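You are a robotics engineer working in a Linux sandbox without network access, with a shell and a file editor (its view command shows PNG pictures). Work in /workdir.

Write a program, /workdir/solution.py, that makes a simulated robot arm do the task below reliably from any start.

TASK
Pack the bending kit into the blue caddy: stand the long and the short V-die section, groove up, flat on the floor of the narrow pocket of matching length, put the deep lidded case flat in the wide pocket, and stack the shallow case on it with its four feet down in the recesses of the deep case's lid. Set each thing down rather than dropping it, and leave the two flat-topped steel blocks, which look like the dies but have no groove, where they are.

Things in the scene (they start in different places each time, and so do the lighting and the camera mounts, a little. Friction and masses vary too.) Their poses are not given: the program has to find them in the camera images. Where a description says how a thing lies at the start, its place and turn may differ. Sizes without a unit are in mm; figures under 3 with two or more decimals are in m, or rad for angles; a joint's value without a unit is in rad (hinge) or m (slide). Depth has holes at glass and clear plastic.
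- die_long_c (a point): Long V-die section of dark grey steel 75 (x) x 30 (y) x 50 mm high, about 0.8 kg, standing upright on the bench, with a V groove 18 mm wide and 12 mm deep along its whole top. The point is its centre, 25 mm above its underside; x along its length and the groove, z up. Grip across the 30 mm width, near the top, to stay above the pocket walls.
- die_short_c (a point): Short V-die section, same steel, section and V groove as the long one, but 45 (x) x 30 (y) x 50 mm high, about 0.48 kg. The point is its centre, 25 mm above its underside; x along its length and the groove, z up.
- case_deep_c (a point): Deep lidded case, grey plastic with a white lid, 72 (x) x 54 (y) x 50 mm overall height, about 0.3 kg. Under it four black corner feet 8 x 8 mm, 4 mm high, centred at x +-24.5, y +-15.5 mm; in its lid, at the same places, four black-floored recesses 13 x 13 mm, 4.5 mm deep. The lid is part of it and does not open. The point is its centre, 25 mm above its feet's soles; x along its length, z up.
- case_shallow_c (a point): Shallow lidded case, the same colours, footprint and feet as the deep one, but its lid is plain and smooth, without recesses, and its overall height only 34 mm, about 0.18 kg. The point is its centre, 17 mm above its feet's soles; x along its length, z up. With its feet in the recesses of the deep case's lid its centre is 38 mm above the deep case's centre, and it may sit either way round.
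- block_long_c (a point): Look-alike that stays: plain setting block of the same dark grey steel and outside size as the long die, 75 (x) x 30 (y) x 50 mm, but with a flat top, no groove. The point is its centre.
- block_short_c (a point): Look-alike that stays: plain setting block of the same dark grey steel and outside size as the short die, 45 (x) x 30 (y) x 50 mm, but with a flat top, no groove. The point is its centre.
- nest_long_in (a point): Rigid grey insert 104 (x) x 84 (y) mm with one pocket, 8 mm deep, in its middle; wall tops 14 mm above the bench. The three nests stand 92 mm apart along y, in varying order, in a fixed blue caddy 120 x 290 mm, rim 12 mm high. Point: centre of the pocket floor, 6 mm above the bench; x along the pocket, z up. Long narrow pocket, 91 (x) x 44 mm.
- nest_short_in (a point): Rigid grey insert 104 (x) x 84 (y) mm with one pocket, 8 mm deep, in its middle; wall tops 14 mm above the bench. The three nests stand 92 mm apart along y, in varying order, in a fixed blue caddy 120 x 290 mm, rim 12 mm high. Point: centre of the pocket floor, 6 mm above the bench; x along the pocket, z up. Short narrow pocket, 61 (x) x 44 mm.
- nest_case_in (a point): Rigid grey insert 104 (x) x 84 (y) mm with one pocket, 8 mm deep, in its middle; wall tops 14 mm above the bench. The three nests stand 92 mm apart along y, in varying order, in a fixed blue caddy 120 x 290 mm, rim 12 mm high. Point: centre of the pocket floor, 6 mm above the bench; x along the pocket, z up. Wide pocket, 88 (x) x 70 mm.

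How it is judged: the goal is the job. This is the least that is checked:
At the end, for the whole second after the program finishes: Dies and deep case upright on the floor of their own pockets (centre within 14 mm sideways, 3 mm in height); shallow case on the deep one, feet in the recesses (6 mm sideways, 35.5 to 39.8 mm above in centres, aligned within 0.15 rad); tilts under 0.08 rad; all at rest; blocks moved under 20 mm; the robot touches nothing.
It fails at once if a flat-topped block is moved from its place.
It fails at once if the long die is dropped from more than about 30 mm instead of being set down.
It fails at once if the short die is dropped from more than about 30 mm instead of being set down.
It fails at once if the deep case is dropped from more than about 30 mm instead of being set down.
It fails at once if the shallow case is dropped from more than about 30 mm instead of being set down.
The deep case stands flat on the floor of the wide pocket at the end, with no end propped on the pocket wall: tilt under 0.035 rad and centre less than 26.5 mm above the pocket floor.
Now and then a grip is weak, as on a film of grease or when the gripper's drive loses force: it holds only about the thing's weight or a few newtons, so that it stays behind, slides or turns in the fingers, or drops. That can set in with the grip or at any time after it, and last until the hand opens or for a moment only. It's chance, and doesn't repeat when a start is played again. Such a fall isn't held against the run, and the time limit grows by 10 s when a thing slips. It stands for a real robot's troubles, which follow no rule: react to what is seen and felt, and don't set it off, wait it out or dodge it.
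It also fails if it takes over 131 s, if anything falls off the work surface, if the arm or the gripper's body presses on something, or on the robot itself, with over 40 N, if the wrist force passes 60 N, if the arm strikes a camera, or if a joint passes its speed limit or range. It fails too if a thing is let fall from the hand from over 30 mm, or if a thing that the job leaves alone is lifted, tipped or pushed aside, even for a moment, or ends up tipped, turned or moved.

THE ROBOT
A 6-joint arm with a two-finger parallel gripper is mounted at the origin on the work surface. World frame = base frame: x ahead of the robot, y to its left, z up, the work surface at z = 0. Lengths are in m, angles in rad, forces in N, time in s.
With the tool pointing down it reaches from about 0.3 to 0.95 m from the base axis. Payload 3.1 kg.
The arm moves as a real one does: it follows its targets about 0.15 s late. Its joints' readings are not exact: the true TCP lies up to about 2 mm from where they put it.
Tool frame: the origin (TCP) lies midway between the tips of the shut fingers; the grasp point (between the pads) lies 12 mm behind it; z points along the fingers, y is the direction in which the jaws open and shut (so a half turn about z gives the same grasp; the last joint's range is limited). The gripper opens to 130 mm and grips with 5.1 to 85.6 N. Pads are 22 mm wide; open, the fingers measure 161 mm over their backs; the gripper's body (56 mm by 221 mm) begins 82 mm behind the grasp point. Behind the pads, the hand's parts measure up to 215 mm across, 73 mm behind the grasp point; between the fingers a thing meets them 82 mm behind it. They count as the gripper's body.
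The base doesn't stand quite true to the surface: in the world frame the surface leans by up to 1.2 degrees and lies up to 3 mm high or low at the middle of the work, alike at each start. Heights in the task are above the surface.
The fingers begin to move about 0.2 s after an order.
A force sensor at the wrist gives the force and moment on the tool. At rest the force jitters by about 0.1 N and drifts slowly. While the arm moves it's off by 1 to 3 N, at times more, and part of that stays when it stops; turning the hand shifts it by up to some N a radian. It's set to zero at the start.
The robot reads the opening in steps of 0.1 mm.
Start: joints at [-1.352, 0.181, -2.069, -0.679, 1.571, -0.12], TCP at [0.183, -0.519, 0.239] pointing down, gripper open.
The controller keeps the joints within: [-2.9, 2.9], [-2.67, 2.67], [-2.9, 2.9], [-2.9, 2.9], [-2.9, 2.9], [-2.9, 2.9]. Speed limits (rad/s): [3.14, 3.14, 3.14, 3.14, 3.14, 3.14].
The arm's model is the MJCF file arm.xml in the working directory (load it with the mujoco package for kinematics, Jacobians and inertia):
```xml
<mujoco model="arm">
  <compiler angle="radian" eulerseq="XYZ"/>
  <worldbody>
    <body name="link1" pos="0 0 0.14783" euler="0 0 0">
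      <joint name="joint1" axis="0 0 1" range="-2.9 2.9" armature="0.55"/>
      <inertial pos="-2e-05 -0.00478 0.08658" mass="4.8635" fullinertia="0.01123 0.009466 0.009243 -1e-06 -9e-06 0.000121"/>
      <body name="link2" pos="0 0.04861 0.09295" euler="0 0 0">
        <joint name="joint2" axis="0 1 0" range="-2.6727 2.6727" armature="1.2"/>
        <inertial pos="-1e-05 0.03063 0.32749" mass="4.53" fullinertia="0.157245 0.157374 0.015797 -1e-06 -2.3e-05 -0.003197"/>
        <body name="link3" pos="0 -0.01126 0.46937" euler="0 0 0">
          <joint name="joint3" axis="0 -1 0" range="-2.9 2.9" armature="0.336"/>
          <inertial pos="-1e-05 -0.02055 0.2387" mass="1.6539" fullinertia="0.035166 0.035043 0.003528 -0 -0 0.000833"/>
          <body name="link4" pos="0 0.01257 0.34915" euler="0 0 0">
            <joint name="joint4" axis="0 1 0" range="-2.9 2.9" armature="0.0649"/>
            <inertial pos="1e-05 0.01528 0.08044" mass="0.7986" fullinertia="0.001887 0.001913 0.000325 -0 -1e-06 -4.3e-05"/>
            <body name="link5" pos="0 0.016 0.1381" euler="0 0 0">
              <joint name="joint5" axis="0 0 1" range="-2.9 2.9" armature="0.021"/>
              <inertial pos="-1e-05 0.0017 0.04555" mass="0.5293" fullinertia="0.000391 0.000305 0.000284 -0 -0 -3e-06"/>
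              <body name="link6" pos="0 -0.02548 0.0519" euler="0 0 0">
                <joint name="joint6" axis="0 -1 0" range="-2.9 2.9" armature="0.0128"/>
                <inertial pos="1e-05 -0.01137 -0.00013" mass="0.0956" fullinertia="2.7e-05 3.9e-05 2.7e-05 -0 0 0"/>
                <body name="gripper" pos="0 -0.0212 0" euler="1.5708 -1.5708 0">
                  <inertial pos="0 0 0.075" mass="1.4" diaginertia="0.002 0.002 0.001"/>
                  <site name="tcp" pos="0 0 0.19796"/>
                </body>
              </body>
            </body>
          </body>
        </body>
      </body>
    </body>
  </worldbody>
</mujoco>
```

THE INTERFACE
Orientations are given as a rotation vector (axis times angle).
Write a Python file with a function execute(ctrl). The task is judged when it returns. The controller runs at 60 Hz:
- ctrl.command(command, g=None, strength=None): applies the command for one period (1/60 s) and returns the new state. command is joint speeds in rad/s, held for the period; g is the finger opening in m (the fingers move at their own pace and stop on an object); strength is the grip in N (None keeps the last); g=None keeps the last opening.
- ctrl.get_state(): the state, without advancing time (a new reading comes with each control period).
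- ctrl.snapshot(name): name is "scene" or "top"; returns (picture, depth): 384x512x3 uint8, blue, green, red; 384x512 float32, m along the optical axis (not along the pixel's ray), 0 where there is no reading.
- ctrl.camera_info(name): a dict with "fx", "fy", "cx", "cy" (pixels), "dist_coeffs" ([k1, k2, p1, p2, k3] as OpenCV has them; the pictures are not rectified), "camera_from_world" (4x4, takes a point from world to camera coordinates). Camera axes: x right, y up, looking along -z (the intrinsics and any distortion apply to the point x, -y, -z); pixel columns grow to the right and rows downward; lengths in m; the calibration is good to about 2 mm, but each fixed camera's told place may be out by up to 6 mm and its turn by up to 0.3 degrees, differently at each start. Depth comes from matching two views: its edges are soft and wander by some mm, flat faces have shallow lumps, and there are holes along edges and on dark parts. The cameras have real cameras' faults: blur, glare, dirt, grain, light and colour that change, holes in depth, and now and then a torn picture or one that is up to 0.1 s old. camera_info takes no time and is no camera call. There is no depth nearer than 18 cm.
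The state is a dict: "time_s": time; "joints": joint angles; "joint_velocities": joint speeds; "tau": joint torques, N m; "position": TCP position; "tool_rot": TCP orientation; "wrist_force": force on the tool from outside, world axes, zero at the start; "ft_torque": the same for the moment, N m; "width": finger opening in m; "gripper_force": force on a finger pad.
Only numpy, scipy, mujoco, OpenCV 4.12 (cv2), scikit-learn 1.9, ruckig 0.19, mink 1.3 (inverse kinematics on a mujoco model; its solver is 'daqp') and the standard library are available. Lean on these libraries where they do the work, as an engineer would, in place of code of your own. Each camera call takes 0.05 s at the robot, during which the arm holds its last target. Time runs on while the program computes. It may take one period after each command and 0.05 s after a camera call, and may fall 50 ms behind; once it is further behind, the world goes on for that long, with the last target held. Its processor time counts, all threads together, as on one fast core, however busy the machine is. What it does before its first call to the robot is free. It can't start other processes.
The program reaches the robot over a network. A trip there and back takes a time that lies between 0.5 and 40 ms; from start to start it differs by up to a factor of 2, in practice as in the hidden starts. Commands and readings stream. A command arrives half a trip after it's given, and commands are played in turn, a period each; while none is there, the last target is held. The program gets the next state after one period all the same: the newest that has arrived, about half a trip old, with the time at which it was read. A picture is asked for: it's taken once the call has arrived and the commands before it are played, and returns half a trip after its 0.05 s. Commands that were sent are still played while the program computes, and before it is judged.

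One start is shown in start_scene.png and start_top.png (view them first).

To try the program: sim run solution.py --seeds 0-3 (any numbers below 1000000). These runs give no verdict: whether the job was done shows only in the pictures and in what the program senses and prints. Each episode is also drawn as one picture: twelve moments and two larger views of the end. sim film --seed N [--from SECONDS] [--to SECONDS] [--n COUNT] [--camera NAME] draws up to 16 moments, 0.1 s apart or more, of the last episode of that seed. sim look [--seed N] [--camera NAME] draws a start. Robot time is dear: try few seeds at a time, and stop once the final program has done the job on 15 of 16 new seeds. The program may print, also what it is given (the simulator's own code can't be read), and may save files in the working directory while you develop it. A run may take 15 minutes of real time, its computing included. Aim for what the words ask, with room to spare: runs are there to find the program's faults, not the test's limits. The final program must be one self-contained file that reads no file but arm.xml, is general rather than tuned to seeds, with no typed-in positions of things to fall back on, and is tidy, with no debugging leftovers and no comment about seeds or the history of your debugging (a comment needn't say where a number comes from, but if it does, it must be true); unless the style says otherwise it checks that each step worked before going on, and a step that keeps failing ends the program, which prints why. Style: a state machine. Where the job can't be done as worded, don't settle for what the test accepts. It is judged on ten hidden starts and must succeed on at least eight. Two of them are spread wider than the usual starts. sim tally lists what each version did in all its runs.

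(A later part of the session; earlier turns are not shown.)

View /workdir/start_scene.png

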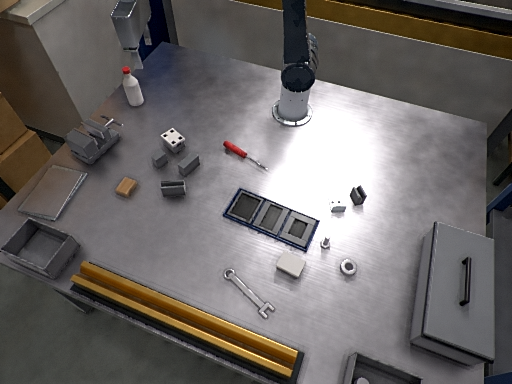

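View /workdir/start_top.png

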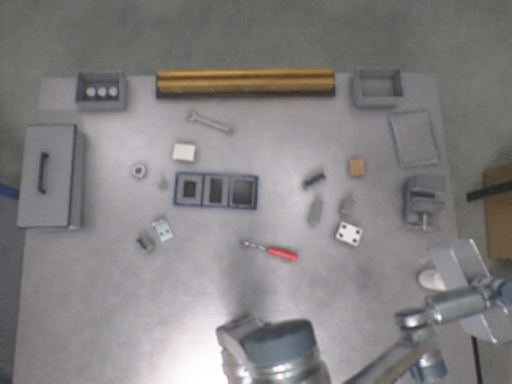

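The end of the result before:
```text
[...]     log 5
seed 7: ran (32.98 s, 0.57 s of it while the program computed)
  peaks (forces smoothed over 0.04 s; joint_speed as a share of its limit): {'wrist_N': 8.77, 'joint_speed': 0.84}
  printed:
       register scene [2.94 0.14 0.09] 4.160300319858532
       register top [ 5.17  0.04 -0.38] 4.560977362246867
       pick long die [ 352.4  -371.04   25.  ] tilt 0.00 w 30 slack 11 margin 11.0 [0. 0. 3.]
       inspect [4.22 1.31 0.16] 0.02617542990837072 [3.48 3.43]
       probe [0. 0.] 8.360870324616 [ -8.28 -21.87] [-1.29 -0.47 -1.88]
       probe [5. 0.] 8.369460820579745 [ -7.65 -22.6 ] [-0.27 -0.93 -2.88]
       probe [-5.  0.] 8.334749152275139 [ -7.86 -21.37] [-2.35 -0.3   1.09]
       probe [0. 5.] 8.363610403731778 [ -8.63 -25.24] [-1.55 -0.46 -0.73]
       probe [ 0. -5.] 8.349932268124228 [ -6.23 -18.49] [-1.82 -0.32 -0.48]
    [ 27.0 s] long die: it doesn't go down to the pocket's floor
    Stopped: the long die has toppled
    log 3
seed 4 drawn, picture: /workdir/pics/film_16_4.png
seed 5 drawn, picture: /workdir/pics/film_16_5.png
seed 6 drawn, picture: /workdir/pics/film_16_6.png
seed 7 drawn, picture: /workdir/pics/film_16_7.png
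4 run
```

```bash
cd /workdir; cat > lg.py <<'E'
import pickle,sys,numpy as np
np.set_printoptions(precision=1,suppress=True,linewidth=200)
L=pickle.load(open(f'data/run{sys.argv[1]}.pkl','rb'))['log']
for r in L[(L[:,0]>float(sys.argv[2]))&(L[:,0]<float(sys.argv[3]))][::int(sys.argv[4])]:print('%.2f'%r[0],r[1:4]*1000,r[4:7],r[7:10]*100,'w %.1f f %.1f g %.0f'%(r[10]*1000,r[11],r[12]*1000))
E
python lg.py 2 8 19 15; echo; python lg.py 5 22 33 9
```

View /workdir/pics/film_16_4.png

```text
8.02 [ 429.9 -334.5  104.8] [1.1 0.3 1. ] [ 1.7 -3.2  2.2] w 52.0 f 0.0 g 52
8.27 [ 428.6 -334.8   71.9] [ 1.4  0.5 -0.6] [ 3.3 -3.5  1.6] w 52.0 f 0.0 g 52
8.52 [ 429.6 -334.    69.1] [ 0.9  0.3 -0. ] [ 2.4 -3.9  1. ] w 52.0 f 0.0 g 52
8.77 [ 429.7 -332.6   67.4] [ 1.4  0.2 -0.1] [ 2.1 -3.7  2.2] w 52.0 f 0.0 g 52
9.02 [ 429.5 -332.2   64.2] [ 1.6 -0.1  0.7] [ 1.6 -4.   2.3] w 52.0 f 0.0 g 52
9.27 [ 429.9 -331.4   43.2] [ 2.1 -0.2  0. ] [ 2.3 -4.6  1.6] w 52.0 f 0.0 g 52
9.52 [ 429.5 -331.5   25.6] [ 1.8  0.  -0.3] [ 1.9 -4.5  1.6] w 52.0 f 0.0 g 52
9.77 [ 429.6 -332.2   24.5] [1.4 0.1 0.1] [ 2.1 -4.5  1.7] w 52.0 f 0.0 g 41
10.02 [ 429.4 -332.4   24.3] [ 1.6 -0.  -0. ] [ 2.  -4.2  1.9] w 40.1 f 0.0 g 24
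10.27 [ 429.4 -332.5   24.4] [1.5 0.  0.7] [ -6.4 -13.5   1.7] w 29.8 f 60.0 g 0
10.52 [ 429.4 -332.5   24.4] [ 1.5 -0.   0.6] [ -6.2 -13.4   1.9] w 29.8 f 60.0 g 0
10.77 [ 427.6 -331.    25.4] [ 0.7  0.4 -9.6] [11.7  8.1  1.4] w 29.8 f 60.0 g 0
11.02 [ 427.1 -331.6   48.5] [ 1.9  0.3 -6.1] [-2.1 -9.   0.9] w 29.8 f 60.0 g 0
11.27 [ 427.3 -331.8   72.6] [ 1.4  0.2 -5.7] [ 1.3 -3.   1.1] w 29.8 f 60.0 g 0
11.52 [ 429.4 -331.6   79.3] [-2.  -3.1 -7.7] [-54.3  53.    1.1] w 29.8 f 60.0 g 0
11.77 [ 459.8 -308.9   81.6] [ 1.3 -0.6 -7.5] [-6.3  1.5  1. ] w 29.8 f 60.0 g 0
12.02 [ 505.  -266.3   81.7] [ 1.3 -0.8 -6. ] [-1.7 -5.6  1.6] w 29.8 f 60.0 g 0
12.27 [ 547.1 -216.3   81.7] [ 1.9  0.9 -7.2] [-0.5 -5.8  1.5] w 29.8 f 60.0 g 0
12.52 [ 584.2 -160.3   81.6] [ 1.7 -0.6 -6.8] [-0.3 -8.1  1.5] w 29.8 f 60.0 g 0
12.77 [615.4 -98.8  81.5] [ 1.8  0.6 -6.8] [ 0.6 -7.3  2.3] w 29.8 f 60.0 g 0
13.02 [638.4 -34.2  81.4] [ 3.   7.5 -6.1] [ 92.2 -22.2   2.4] w 29.8 f 60.0 g 0
13.27 [644.5 -15.4  80.6] [ 1.5  1.  -6.5] [ 7.8 -7.1  2.3] w 29.8 f 60.0 g 0
13.78 [644.8 -18.2  80.2] [ 1.4  0.3 -7. ] [ 2.8 -5.5  1.7] w 29.8 f 60.0 g 0
14.03 [644.9 -15.8  80.2] [ 1.1  0.7 -6.7] [ 3.4 -4.9  1.1] w 29.8 f 60.0 g 0
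14.28 [645.3 -15.2  80.2] [ 1.1  0.3 -7.3] [ 2.9 -4.6  1.6] w 29.8 f 60.0 g 0
14.53 [645.6 -15.3  80.2] [ 1.5  0.3 -5.9] [ 3.6 -4.9  1.5] w 29.8 f 60.0 g 0
14.78 [646.  -15.3  80.2] [ 1.3  0.4 -6.9] [ 4.9 -4.2  2.4] w 29.8 f 60.0 g 0
15.03 [647.6  -2.6  80.2] [ 1.7 -0.2 -7.2] [-4.1 -7.9  2.3] w 29.8 f 60.0 g 0
15.28 [648.4  32.6  80.1] [ 0.9  1.8 -6.2] [23.  -4.7  1. ] w 29.8 f 60.0 g 0
15.53 [650.4  32.9  68.1] [ 1.2  0.9 -6. ] [  9.9 -10.1   1.8] w 29.8 f 60.0 g 0
15.78 [648.5  30.7  45.4] [ 0.8  0.8 -8. ] [ 4.6 -2.3  1.6] w 29.8 f 60.0 g 0
16.02 [649.   32.4  42.6] [ 0.6  1.3 -7. ] [13.1 -4.4  1.6] w 29.8 f 60.0 g 0
16.27 [648.7  33.1  42.1] [ 0.6  1.3 -7.1] [ 8.5 -2.8  1.4] w 29.8 f 60.0 g 0
16.52 [648.6  33.1  41.7] [ 0.6  1.  -6.6] [ 8.2 -5.7  1.1] w 29.8 f 60.0 g 0
16.77 [648.4  33.3  39.7] [ 0.7  1.3 -6.9] [ 9.3 -3.7  1.1] w 29.8 f 60.0 g 0
17.02 [649.2  33.3  38.4] [-0.4  1.5 -1.6] [ 5.9  6.3 -0.2] w 29.8 f 60.0 g 0
17.27 [649.2  33.3  38.4] [-0.5  1.2 -1.6] [ 4.   8.3 -0.4] w 29.8 f 60.0 g 0
17.52 [647.4  33.2  38.9] [ 0.7  1.6 -6.9] [10.4 -4.4  1.3] w 29.8 f 60.0 g 0
17.77 [651.9  32.4  41.5] [ 1.8  1.2 -6.5] [  6.8 -10.5   0.9] w 29.8 f 60.0 g 0
18.02 [653.2  32.3  42.2] [ 0.8  1.2 -6.8] [ 8.9 -3.7  1.1] w 29.8 f 60.0 g 0
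18.27 [653.7  32.1  42.3] [ 0.8  1.1 -6.9] [ 7.4 -5.   1.1] w 29.8 f 60.0 g 0
18.52 [653.3  32.1  41. ] [ 0.8  0.9 -6.9] [ 7.9 -4.5  1.4] w 29.8 f 60.0 g 0
18.77 [653.6  32.1  39. ] [ 0.8  1.1 -6.8] [ 8.8 -5.1  1.5] w 29.8 f 60.0 g 0

22.02 [549.6 359.7 125.5] [-1.7  0.5  0.1] [ 7.9  8.7 -3.5] w 52.0 f 0.0 g 52
22.17 [549.8 362.5 123.3] [-1.8 -0.7  0.8] [-0.8  8.8 -4.7] w 52.0 f 0.0 g 52
22.32 [551.2 363.2 106.4] [-2.5 -0.6  0.5] [ 0.4  5.3 -4.6] w 52.0 f 0.0 g 52
22.47 [550.8 362.   79.4] [-1.3  0.4 -1.5] [ 2.2  5.7 -3.4] w 52.0 f 0.0 g 52
22.62 [550.9 360.7  66.5] [-1.1 -0.6 -0.9] [ 1.8  4.9 -4.4] w 52.0 f 0.0 g 52
22.77 [550.4 361.4  64.5] [-1.4 -0.5 -0. ] [ 1.6  4.8 -4.2] w 52.0 f 0.0 g 52
22.92 [549.7 362.   63.9] [-1.3 -0.1  0.1] [-0.1  4.6 -4.7] w 52.0 f 0.0 g 52
23.07 [549.  362.3  63.4] [-1.5 -0.6  0.1] [ 0.8  5.6 -4.5] w 52.0 f 0.0 g 52
23.22 [548.7 362.3  63.1] [-1.4 -0.6  0.2] [-0.2  4.4 -4. ] w 52.0 f 0.0 g 52
23.37 [549.1 362.5  60.2] [-1.8 -0.2  0.6] [-0.3  3.6 -4.8] w 52.0 f 0.0 g 52
23.52 [548.8 362.2  48. ] [-1.4 -0.7  0.1] [ 1.5  5.3 -4. ] w 52.0 f 0.0 g 52
23.67 [548.6 362.1  33.3] [-1.2 -0.7 -0.2] [ 1.   4.3 -5.1] w 52.0 f 0.0 g 52
23.82 [548.3 362.   23. ] [-1.5 -0.3 -0.4] [ 0.4  5.  -3.7] w 52.0 f 0.0 g 52
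23.97 [548.8 362.2  21.3] [-1.2 -0.7 -0.2] [ 1.9  4.6 -4.5] w 52.0 f 0.0 g 50
24.12 [548.9 362.3  21.2] [-1.3 -0.6  0. ] [ 0.4  5.1 -4.1] w 52.0 f 0.0 g 40
24.27 [548.9 362.3  21.1] [-1.3 -0.6 -0. ] [ 0.7  3.9 -4.3] w 45.6 f 0.0 g 30
24.42 [548.9 362.2  21. ] [-1.4 -0.6  0. ] [ 1.   4.  -3.7] w 35.6 f 0.0 g 0
24.57 [549.2 361.8  21. ] [-0.7 -0.6  0.1] [ 5.9 -3.7 -3.1] w 29.8 f 59.9 g 0
24.72 [549.2 361.8  21. ] [-0.7 -0.5  0.2] [ 6.  -4.7 -3.4] w 29.8 f 59.9 g 0
24.87 [549.2 361.8  21. ] [-0.5 -0.7  0.2] [ 7.7 -6.2 -2.5] w 29.8 f 59.9 g 0
25.02 [549.2 361.8  21. ] [-0.3 -0.2 -0.1] [ 10.4 -12.6  -3.9] w 29.8 f 59.9 g 0
25.17 [547.2 360.8  26.4] [-0.6  0.2 -4.9] [ 0.6  1.4 -3.9] w 29.8 f 59.9 g 0
25.32 [546.9 360.7  41.1] [-1.4 -0.7 -3.6] [ 0.   5.8 -4.4] w 29.8 f 59.9 g 0
25.47 [548.2 361.3  57.6] [-0.8 -0.4 -3.8] [ 2.3  4.2 -4. ] w 29.8 f 59.9 g 0
25.62 [548.6 361.5  73.1] [-1.9 -0.9 -4.3] [ 1.9  3.8 -3.8] w 29.8 f 59.9 g 0
25.77 [549.1 361.8  87.2] [-1.1 -0.7 -3.1] [ 1.6  4.4 -3.9] w 29.8 f 59.9 g 0
25.92 [548.8 361.7  92. ] [-1.  -0.7 -4.1] [ 1.1  4.8 -4. ] w 29.8 f 59.9 g 0
26.07 [550.5 359.   93.5] [-2.6  2.3 -3.1] [33.  11.8 -3.8] w 29.8 f 59.9 g 0
26.22 [560.  333.8  93.2] [-1.   0.6 -4.4] [12.   7.8 -3.9] w 29.8 f 59.9 g 0
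26.37 [573.  296.5  93.6] [-0.9  0.5 -6.5] [ 3.5  2.9 -4.2] w 29.8 f 59.9 g 0
26.52 [584.3 255.8  94. ] [-1.3 -0.5 -3.9] [ 2.9  1.9 -4. ] w 29.8 f 59.9 g 0
26.67 [593.2 213.   94.4] [-1.6 -0.4 -4.8] [ 2.4  2.7 -3.1] w 29.8 f 59.9 g 0
26.82 [598.3 173.3  94.7] [-0.5  0.1 -3.7] [ 2.5  1.8 -3.2] w 29.8 f 59.9 g 0
26.97 [600.9 133.5  95. ] [-0.4  0.  -5.3] [ 2.   1.3 -2.9] w 29.8 f 59.9 g 0
27.12 [600.9  93.9  95.3] [-0.4  1.1 -3.9] [ 0.7  2.  -2.8] w 29.8 f 59.9 g 0
27.27 [599.1  62.7  95.5] [-1.5 -2.4 -3.7] [-21.    3.4  -3.3] w 29.8 f 59.9 g 0
27.42 [597.6  51.6  95.4] [-1.2 -0.6 -4.4] [-6.7  6.1 -2.4] w 29.8 f 59.9 g 0
27.57 [594.8  49.9  95.4] [ 0.2  0.1 -4.5] [  1.3 -10.4  -2.1] w 29.8 f 59.9 g 0
27.72 [578.4  46.   95.3] [ 0.2 -0.2 -4.6] [  1.7 -14.8  -3. ] w 29.8 f 59.9 g 0
27.87 [545.2  34.3  95.1] [-1.  -0.5 -4.6] [ 1.8  1.3 -1.9] w 29.8 f 59.9 g 0
28.02 [510.3  20.7  94.8] [-1.8 -1.  -4.1] [ 5.2 21.7 -3.4] w 29.8 f 59.9 g 0
28.17 [491.1  15.4  94.8] [-2.3 -0.3 -3.7] [-2.  19.7 -2.7] w 29.8 f 59.9 g 0
28.32 [486.8  14.3  95. ] [-0.9 -0.4 -4.2] [ 1.9  7.3 -3.2] w 29.8 f 59.9 g 0
28.72 [485.7  14.1  94.7] [-1.  -0.1 -4.5] [ 2.4  4.1 -2.2] w 29.8 f 59.9 g 0
28.87 [485.4  14.1  94.6] [-0.8  0.1 -4.3] [ 2.6  3.3 -1.4] w 29.8 f 48.1 g 0
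29.02 [485.6  14.1  94.8] [-1.2  0.  -3.1] [ 1.1  5.5 -1.9] w 29.8 f 48.0 g 0
29.17 [485.7  14.4  85.6] [-0.7 -0.  -4.4] [ 2.1  5.7 -2.5] w 29.8 f 48.0 g 0
29.32 [485.6  14.4  71.3] [-1.1  0.5 -4.5] [ 2.6  4.6 -2.6] w 29.8 f 48.0 g 0
29.47 [485.7  14.   56.4] [-0.6 -0.5 -4. ] [ 1.5  3.5 -2. ] w 29.8 f 48.0 g 0
29.62 [485.4  14.   44.7] [-0.8 -0.4 -5.1] [ 1.9  3.1 -2.7] w 29.8 f 48.0 g 0
29.77 [486.2  13.8  42.3] [-3.1 -0.1  2.8] [ 6.  45.6 -2.1] w 29.6 f 48.0 g 0
29.92 [486.6  13.8  42.1] [-1.5 -0.   4.5] [ 2.6 10.7 -2.8] w 29.6 f 48.0 g 0
30.07 [486.4  13.8  41.5] [-0.7 -0.2  4.1] [ 0.9 -4.5 -2. ] w 29.8 f 48.0 g 0
30.22 [486.1  13.8  41. ] [-0.2 -0.2  4.2] [ -0.8 -17.2  -3. ] w 29.8 f 48.0 g 0
30.37 [485.6  13.9  40.5] [-0.2 -0.5  4.3] [ -0.3 -14.   -2.6] w 29.8 f 48.0 g 0
30.52 [484.5  14.   38.9] [-0.5  0.3  4.4] [ 18.2 -10.5  -2.6] w 29.8 f 48.0 g 0
30.67 [484.2  14.   37.4] [-1.6  0.5  4.1] [19.3 10.2 -3.8] w 29.8 f 48.0 g 0
30.82 [484.9  13.9  36.5] [-1.9  0.2  4. ] [20.6 18.4 -2.9] w 29.8 f 48.0 g 0
30.97 [485.6  13.9  35.5] [-1.7  1.1  4.3] [43.5 13.5 -4.2] w 29.8 f 48.0 g 0
31.12 [486.1  13.4  34.3] [-1.1  2.4  4.2] [68.2  2.3 -3.6] w 29.8 f 48.0 g 0
31.27 [486.1  13.   32.8] [-0.9  2.4  4.2] [66.6 -1.9 -1.6] w 29.8 f 48.0 g 0
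31.42 [486.   12.8  31.2] [-0.9  2.4  4.2] [66.6 -3.5 -3. ] w 29.8 f 48.0 g 0
31.57 [485.9  12.8  29.6] [-1.2  1.9  4.2] [59.1 -2.5 -2.7] w 29.8 f 48.0 g 0
31.72 [485.8  12.8  28.1] [-0.9  1.7  3.9] [52.8 -1.9 -2.5] w 29.8 f 48.0 g 0
31.87 [485.8  12.8  26.6] [-1.   1.2  4.1] [43.8 -0.  -2.7] w 29.8 f 48.0 g 0
32.02 [485.8  12.8  25.1] [-1.3  1.3  4.4] [34.2  1.2 -3. ] w 29.8 f 48.0 g 0
32.17 [485.8  12.8  23.6] [-1.2 -0.1  4.4] [ 9.6  2.8 -3. ] w 29.8 f 48.0 g 0
32.32 [485.8  12.8  22.1] [-1.1 -0.2  4.5] [13.5  2.3 -2.3] w 29.8 f 48.0 g 0
32.47 [485.9  12.8  20.6] [-1.1 -0.5  4.5] [ 1.5  3.  -2.4] w 29.8 f 48.0 g 0
32.62 [485.8  12.8  19.5] [-0.2 -0.3  2.5] [ -1.5 -16.9  -3.8] w 29.8 f 48.0 g 0
32.77 [484.9  13.7  19.6] [-0.7 -0.1 -3.6] [ 1.8 -3.3 -3.6] w 29.8 f 48.0 g 0
32.92 [484.7  14.7  20.3] [-0.8  0.3 -4.2] [ 2.2  2.2 -2.5] w 29.8 f 48.0 g 0
```

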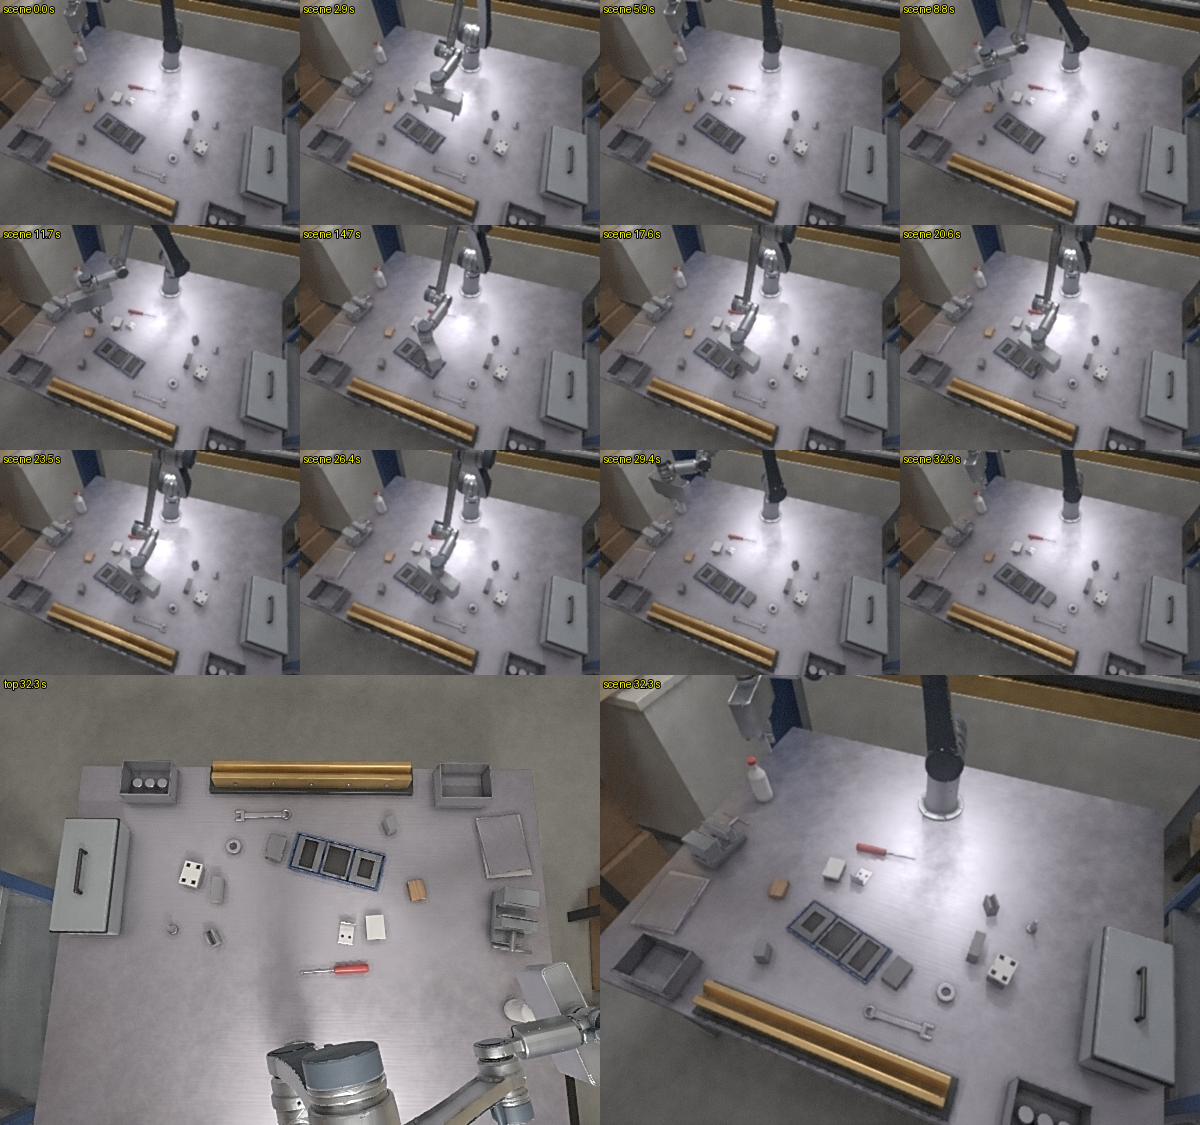

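```bash
cd /workdir; python lg.py 5 33 47 15; sim film --seed 6 --from 28 --to 46 --n 12
```

```text
33.02 [484.7  14.8  20.3] [-0.9  0.  -4. ] [ 1.4  1.1 -2.6] w 29.8 f 48.0 g 0
33.27 [486.7  14.7  20.8] [-2.8  0.1  3.5] [ 6.7 40.3 -1.5] w 29.8 f 48.0 g 0
33.52 [487.   14.6  20.5] [-1.5  0.4  4.2] [17.  11.8 -4.3] w 29.8 f 48.0 g 35
33.77 [486.8  13.6  19.8] [-1.   0.3 -0.1] [ 2.1  4.9 -2.4] w 35.6 f 0.0 g 42
34.02 [486.5  11.   19.5] [-0.8  0.1  0.1] [ 1.1  1.1 -2. ] w 41.7 f 0.0 g 42
34.27 [485.8  12.4  47.2] [-0.4 -0.7 -2.3] [ 0.1  3.8 -2.5] w 41.7 f 0.0 g 42
34.52 [487.   12.5 107.9] [-1.3 -0.3  0.6] [ 0.5  3.6 -1.1] w 41.7 f 0.0 g 42
34.77 [485.6  13.9 125.2] [-1.3  0.1 -0.2] [ 2.3  6.3 -2.8] w 41.7 f 0.0 g 42
35.02 [488.6 -18.3 132.2] [-0.7  2.5  0.3] [19.7  2.6 -2.2] w 41.7 f 0.0 g 42
35.27 [ 483.4 -130.7  152.5] [-0.1  0.3 -0.8] [ 9.  -6.7 -2. ] w 41.7 f 0.0 g 42
35.52 [ 433.6 -281.   179.8] [ 1.5 -0.7 -1.7] [-1.9 -8.2 -0.6] w 41.7 f 0.0 g 42
35.77 [ 334.5 -414.6  207.1] [ 1.  -0.9 -1.2] [-8.1 -5.5 -0.5] w 41.7 f 0.0 g 42
36.02 [ 225.7 -496.1  228. ] [-1.2 -1.   0.4] [-11.1  14.2  -2.1] w 41.7 f 0.0 g 42
37.22 [ 184.8 -518.2  236.6] [-0.1 -0.  -0.1] [ 0.3  0.2 -0.9] w 41.7 f 0.0 g 52
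37.47 [ 192.8 -515.   236.3] [-2.4 -1.6  0.9] [-11.4  20.3  -0.8] w 50.8 f 0.0 g 52
37.72 [ 269.7 -470.2  224. ] [-1.3 -2.   0.6] [-14.6  10.   -0.1] w 52.0 f 0.0 g 52
37.97 [ 384.1 -361.6  198.7] [0.2 0.4 1.3] [-6.2 -5.2 -0.3] w 52.0 f 0.0 g 52
38.22 [ 464.8 -214.8  170.9] [0.6 1.5 0.2] [-2.7 -6.3 -1.2] w 52.0 f 0.0 g 52
38.47 [492.5 -70.1 144.8] [ 0.2  0.9 -0.2] [17.8 -1.4 -1.8] w 52.0 f 0.0 g 52
38.72 [489.6   4.7 131.2] [-0.6  2.   0.3] [16.8  4.7 -0.5] w 52.0 f 0.0 g 52
38.97 [487.9  14.5 125.9] [-1.5  0.3  0.9] [ 3.   5.4 -3. ] w 52.0 f 0.0 g 52
39.22 [487.7  14.5  91.2] [-0.8 -0.1 -0.3] [ 3.5  5.1 -2. ] w 52.0 f 0.0 g 52
39.47 [487.4  13.3  72.4] [-1.1  0.4  0.1] [ 6.5  4.  -3.3] w 52.0 f 0.0 g 52
39.72 [487.3  14.3  71.3] [-1.3  0.1 -0.2] [ 1.2  4.4 -3.2] w 52.0 f 0.0 g 52
39.97 [486.5  15.   70.4] [-1.  -0.1  0. ] [ 1.1  3.8 -2. ] w 52.0 f 0.0 g 52
40.22 [486.7  15.   62.7] [-1.4 -0.2  1.1] [ 2.3  3.4 -3.6] w 52.0 f 0.0 g 52
40.47 [486.4  15.   39.1] [-1.2 -0.3 -0.4] [ 2.2  4.3 -2.8] w 52.0 f 0.0 g 52
40.72 [486.5  15.   28.6] [-1.1 -0.2 -0.1] [ 2.1  3.7 -2. ] w 52.0 f 0.0 g 52
40.97 [486.7  14.9  28.3] [-1.  -0.3 -0.2] [ 2.2  3.7 -2.3] w 50.5 f 0.0 g 35
41.22 [486.6  14.9  28.1] [-1.  -0.2 -0.2] [ 2.2  3.9 -2.4] w 34.5 f 0.0 g 0
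41.47 [486.6  14.7  28.1] [-1.2 -0.4  0.4] [ 3.3  4.6 -1.2] w 29.8 f 59.6 g 0
41.72 [486.6  14.7  28.1] [-1.6 -0.3  0.5] [ 2.7 13.1 -1.4] w 29.8 f 59.6 g 0
41.97 [484.1  15.   36.3] [-1.9 -0.  -4.9] [ 3.8  8.2 -2.1] w 29.8 f 59.6 g 0
42.22 [484.8  14.9  57.5] [-1.3 -0.3 -3.5] [ 2.   4.1 -2.7] w 29.8 f 59.6 g 0
42.47 [485.6  14.4  61.5] [-1.1 -0.4 -4.2] [ 1.3  3.2 -2. ] w 29.8 f 59.6 g 0
42.72 [486.1  13.9  62.1] [-0.7 -0.2 -4.4] [ 2.3  3.1 -2.1] w 29.8 f 59.6 g 0
43.22 [486.3  13.7  62.3] [-0.9 -0.2 -4.2] [ 2.3  2.9 -1.5] w 29.8 f 59.6 g 0
43.47 [487.7  13.7  53.6] [-0.3 -0.3 -4.4] [ 1.4  3.4 -1.9] w 29.8 f 59.6 g 0
43.72 [486.3  13.2  41.7] [-1.3  0.1 -4.5] [ 1.9  3.7 -2.7] w 29.8 f 59.6 g 0
43.97 [486.3  13.4  41.1] [-0.9 -0.2 -4.2] [ 2.   3.6 -2.6] w 29.8 f 59.6 g 0
44.22 [486.1  13.6  40.9] [-1.  -0.  -4.3] [ 1.8  3.4 -1.9] w 29.8 f 59.6 g 0
44.47 [486.   13.6  40. ] [-0.9  0.2 -4.4] [ 3.3  3.4 -2.3] w 29.8 f 59.6 g 0
44.72 [486.   13.6  37.7] [-0.8  0.1 -4.3] [ 1.9  4.4 -2.5] w 29.8 f 59.6 g 0
44.97 [486.1  13.5  35.3] [-1.  -0.4 -4.2] [ 1.   4.2 -1.9] w 29.8 f 59.6 g 0
45.22 [486.6  13.3  33.1] [-2.2 -0.1  1.1] [ 8.5 34.7 -1.5] w 29.9 f 28.7 g 0
45.47 [486.8  13.3  33.1] [-1.8 -0.2  1.2] [ 6.8 22.2 -2.6] w 29.9 f 28.1 g 33
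45.72 [486.8  13.2  33.1] [-0.9  0.   0.2] [ 2.4  3.6 -2.2] w 33.5 f 0.0 g 47
45.97 [486.3  13.3  32.7] [-1.   0.2 -0.1] [ 2.1  4.1 -3.1] w 46.8 f 0.0 g 48
46.22 [484.   13.5  35.6] [-0.2 -0.4 -1.9] [ 2.1  0.8 -1.8] w 47.9 f 0.0 g 48
46.47 [483.9  13.6  84. ] [-0.6 -0.4  0.9] [ 0.7  2.3 -3.2] w 47.9 f 0.0 g 48
46.72 [483.8  15.1 121.3] [-1.4  0.2  0.3] [ 1.8  5.6 -1.6] w 47.9 f 0.0 g 48
46.97 [485.7   3.2 126.9] [-0.9  1.4 -0.6] [17.   3.8 -1.8] w 47.9 f 0.0 g 48
picture: /workdir/pics/part_0_6.png
```

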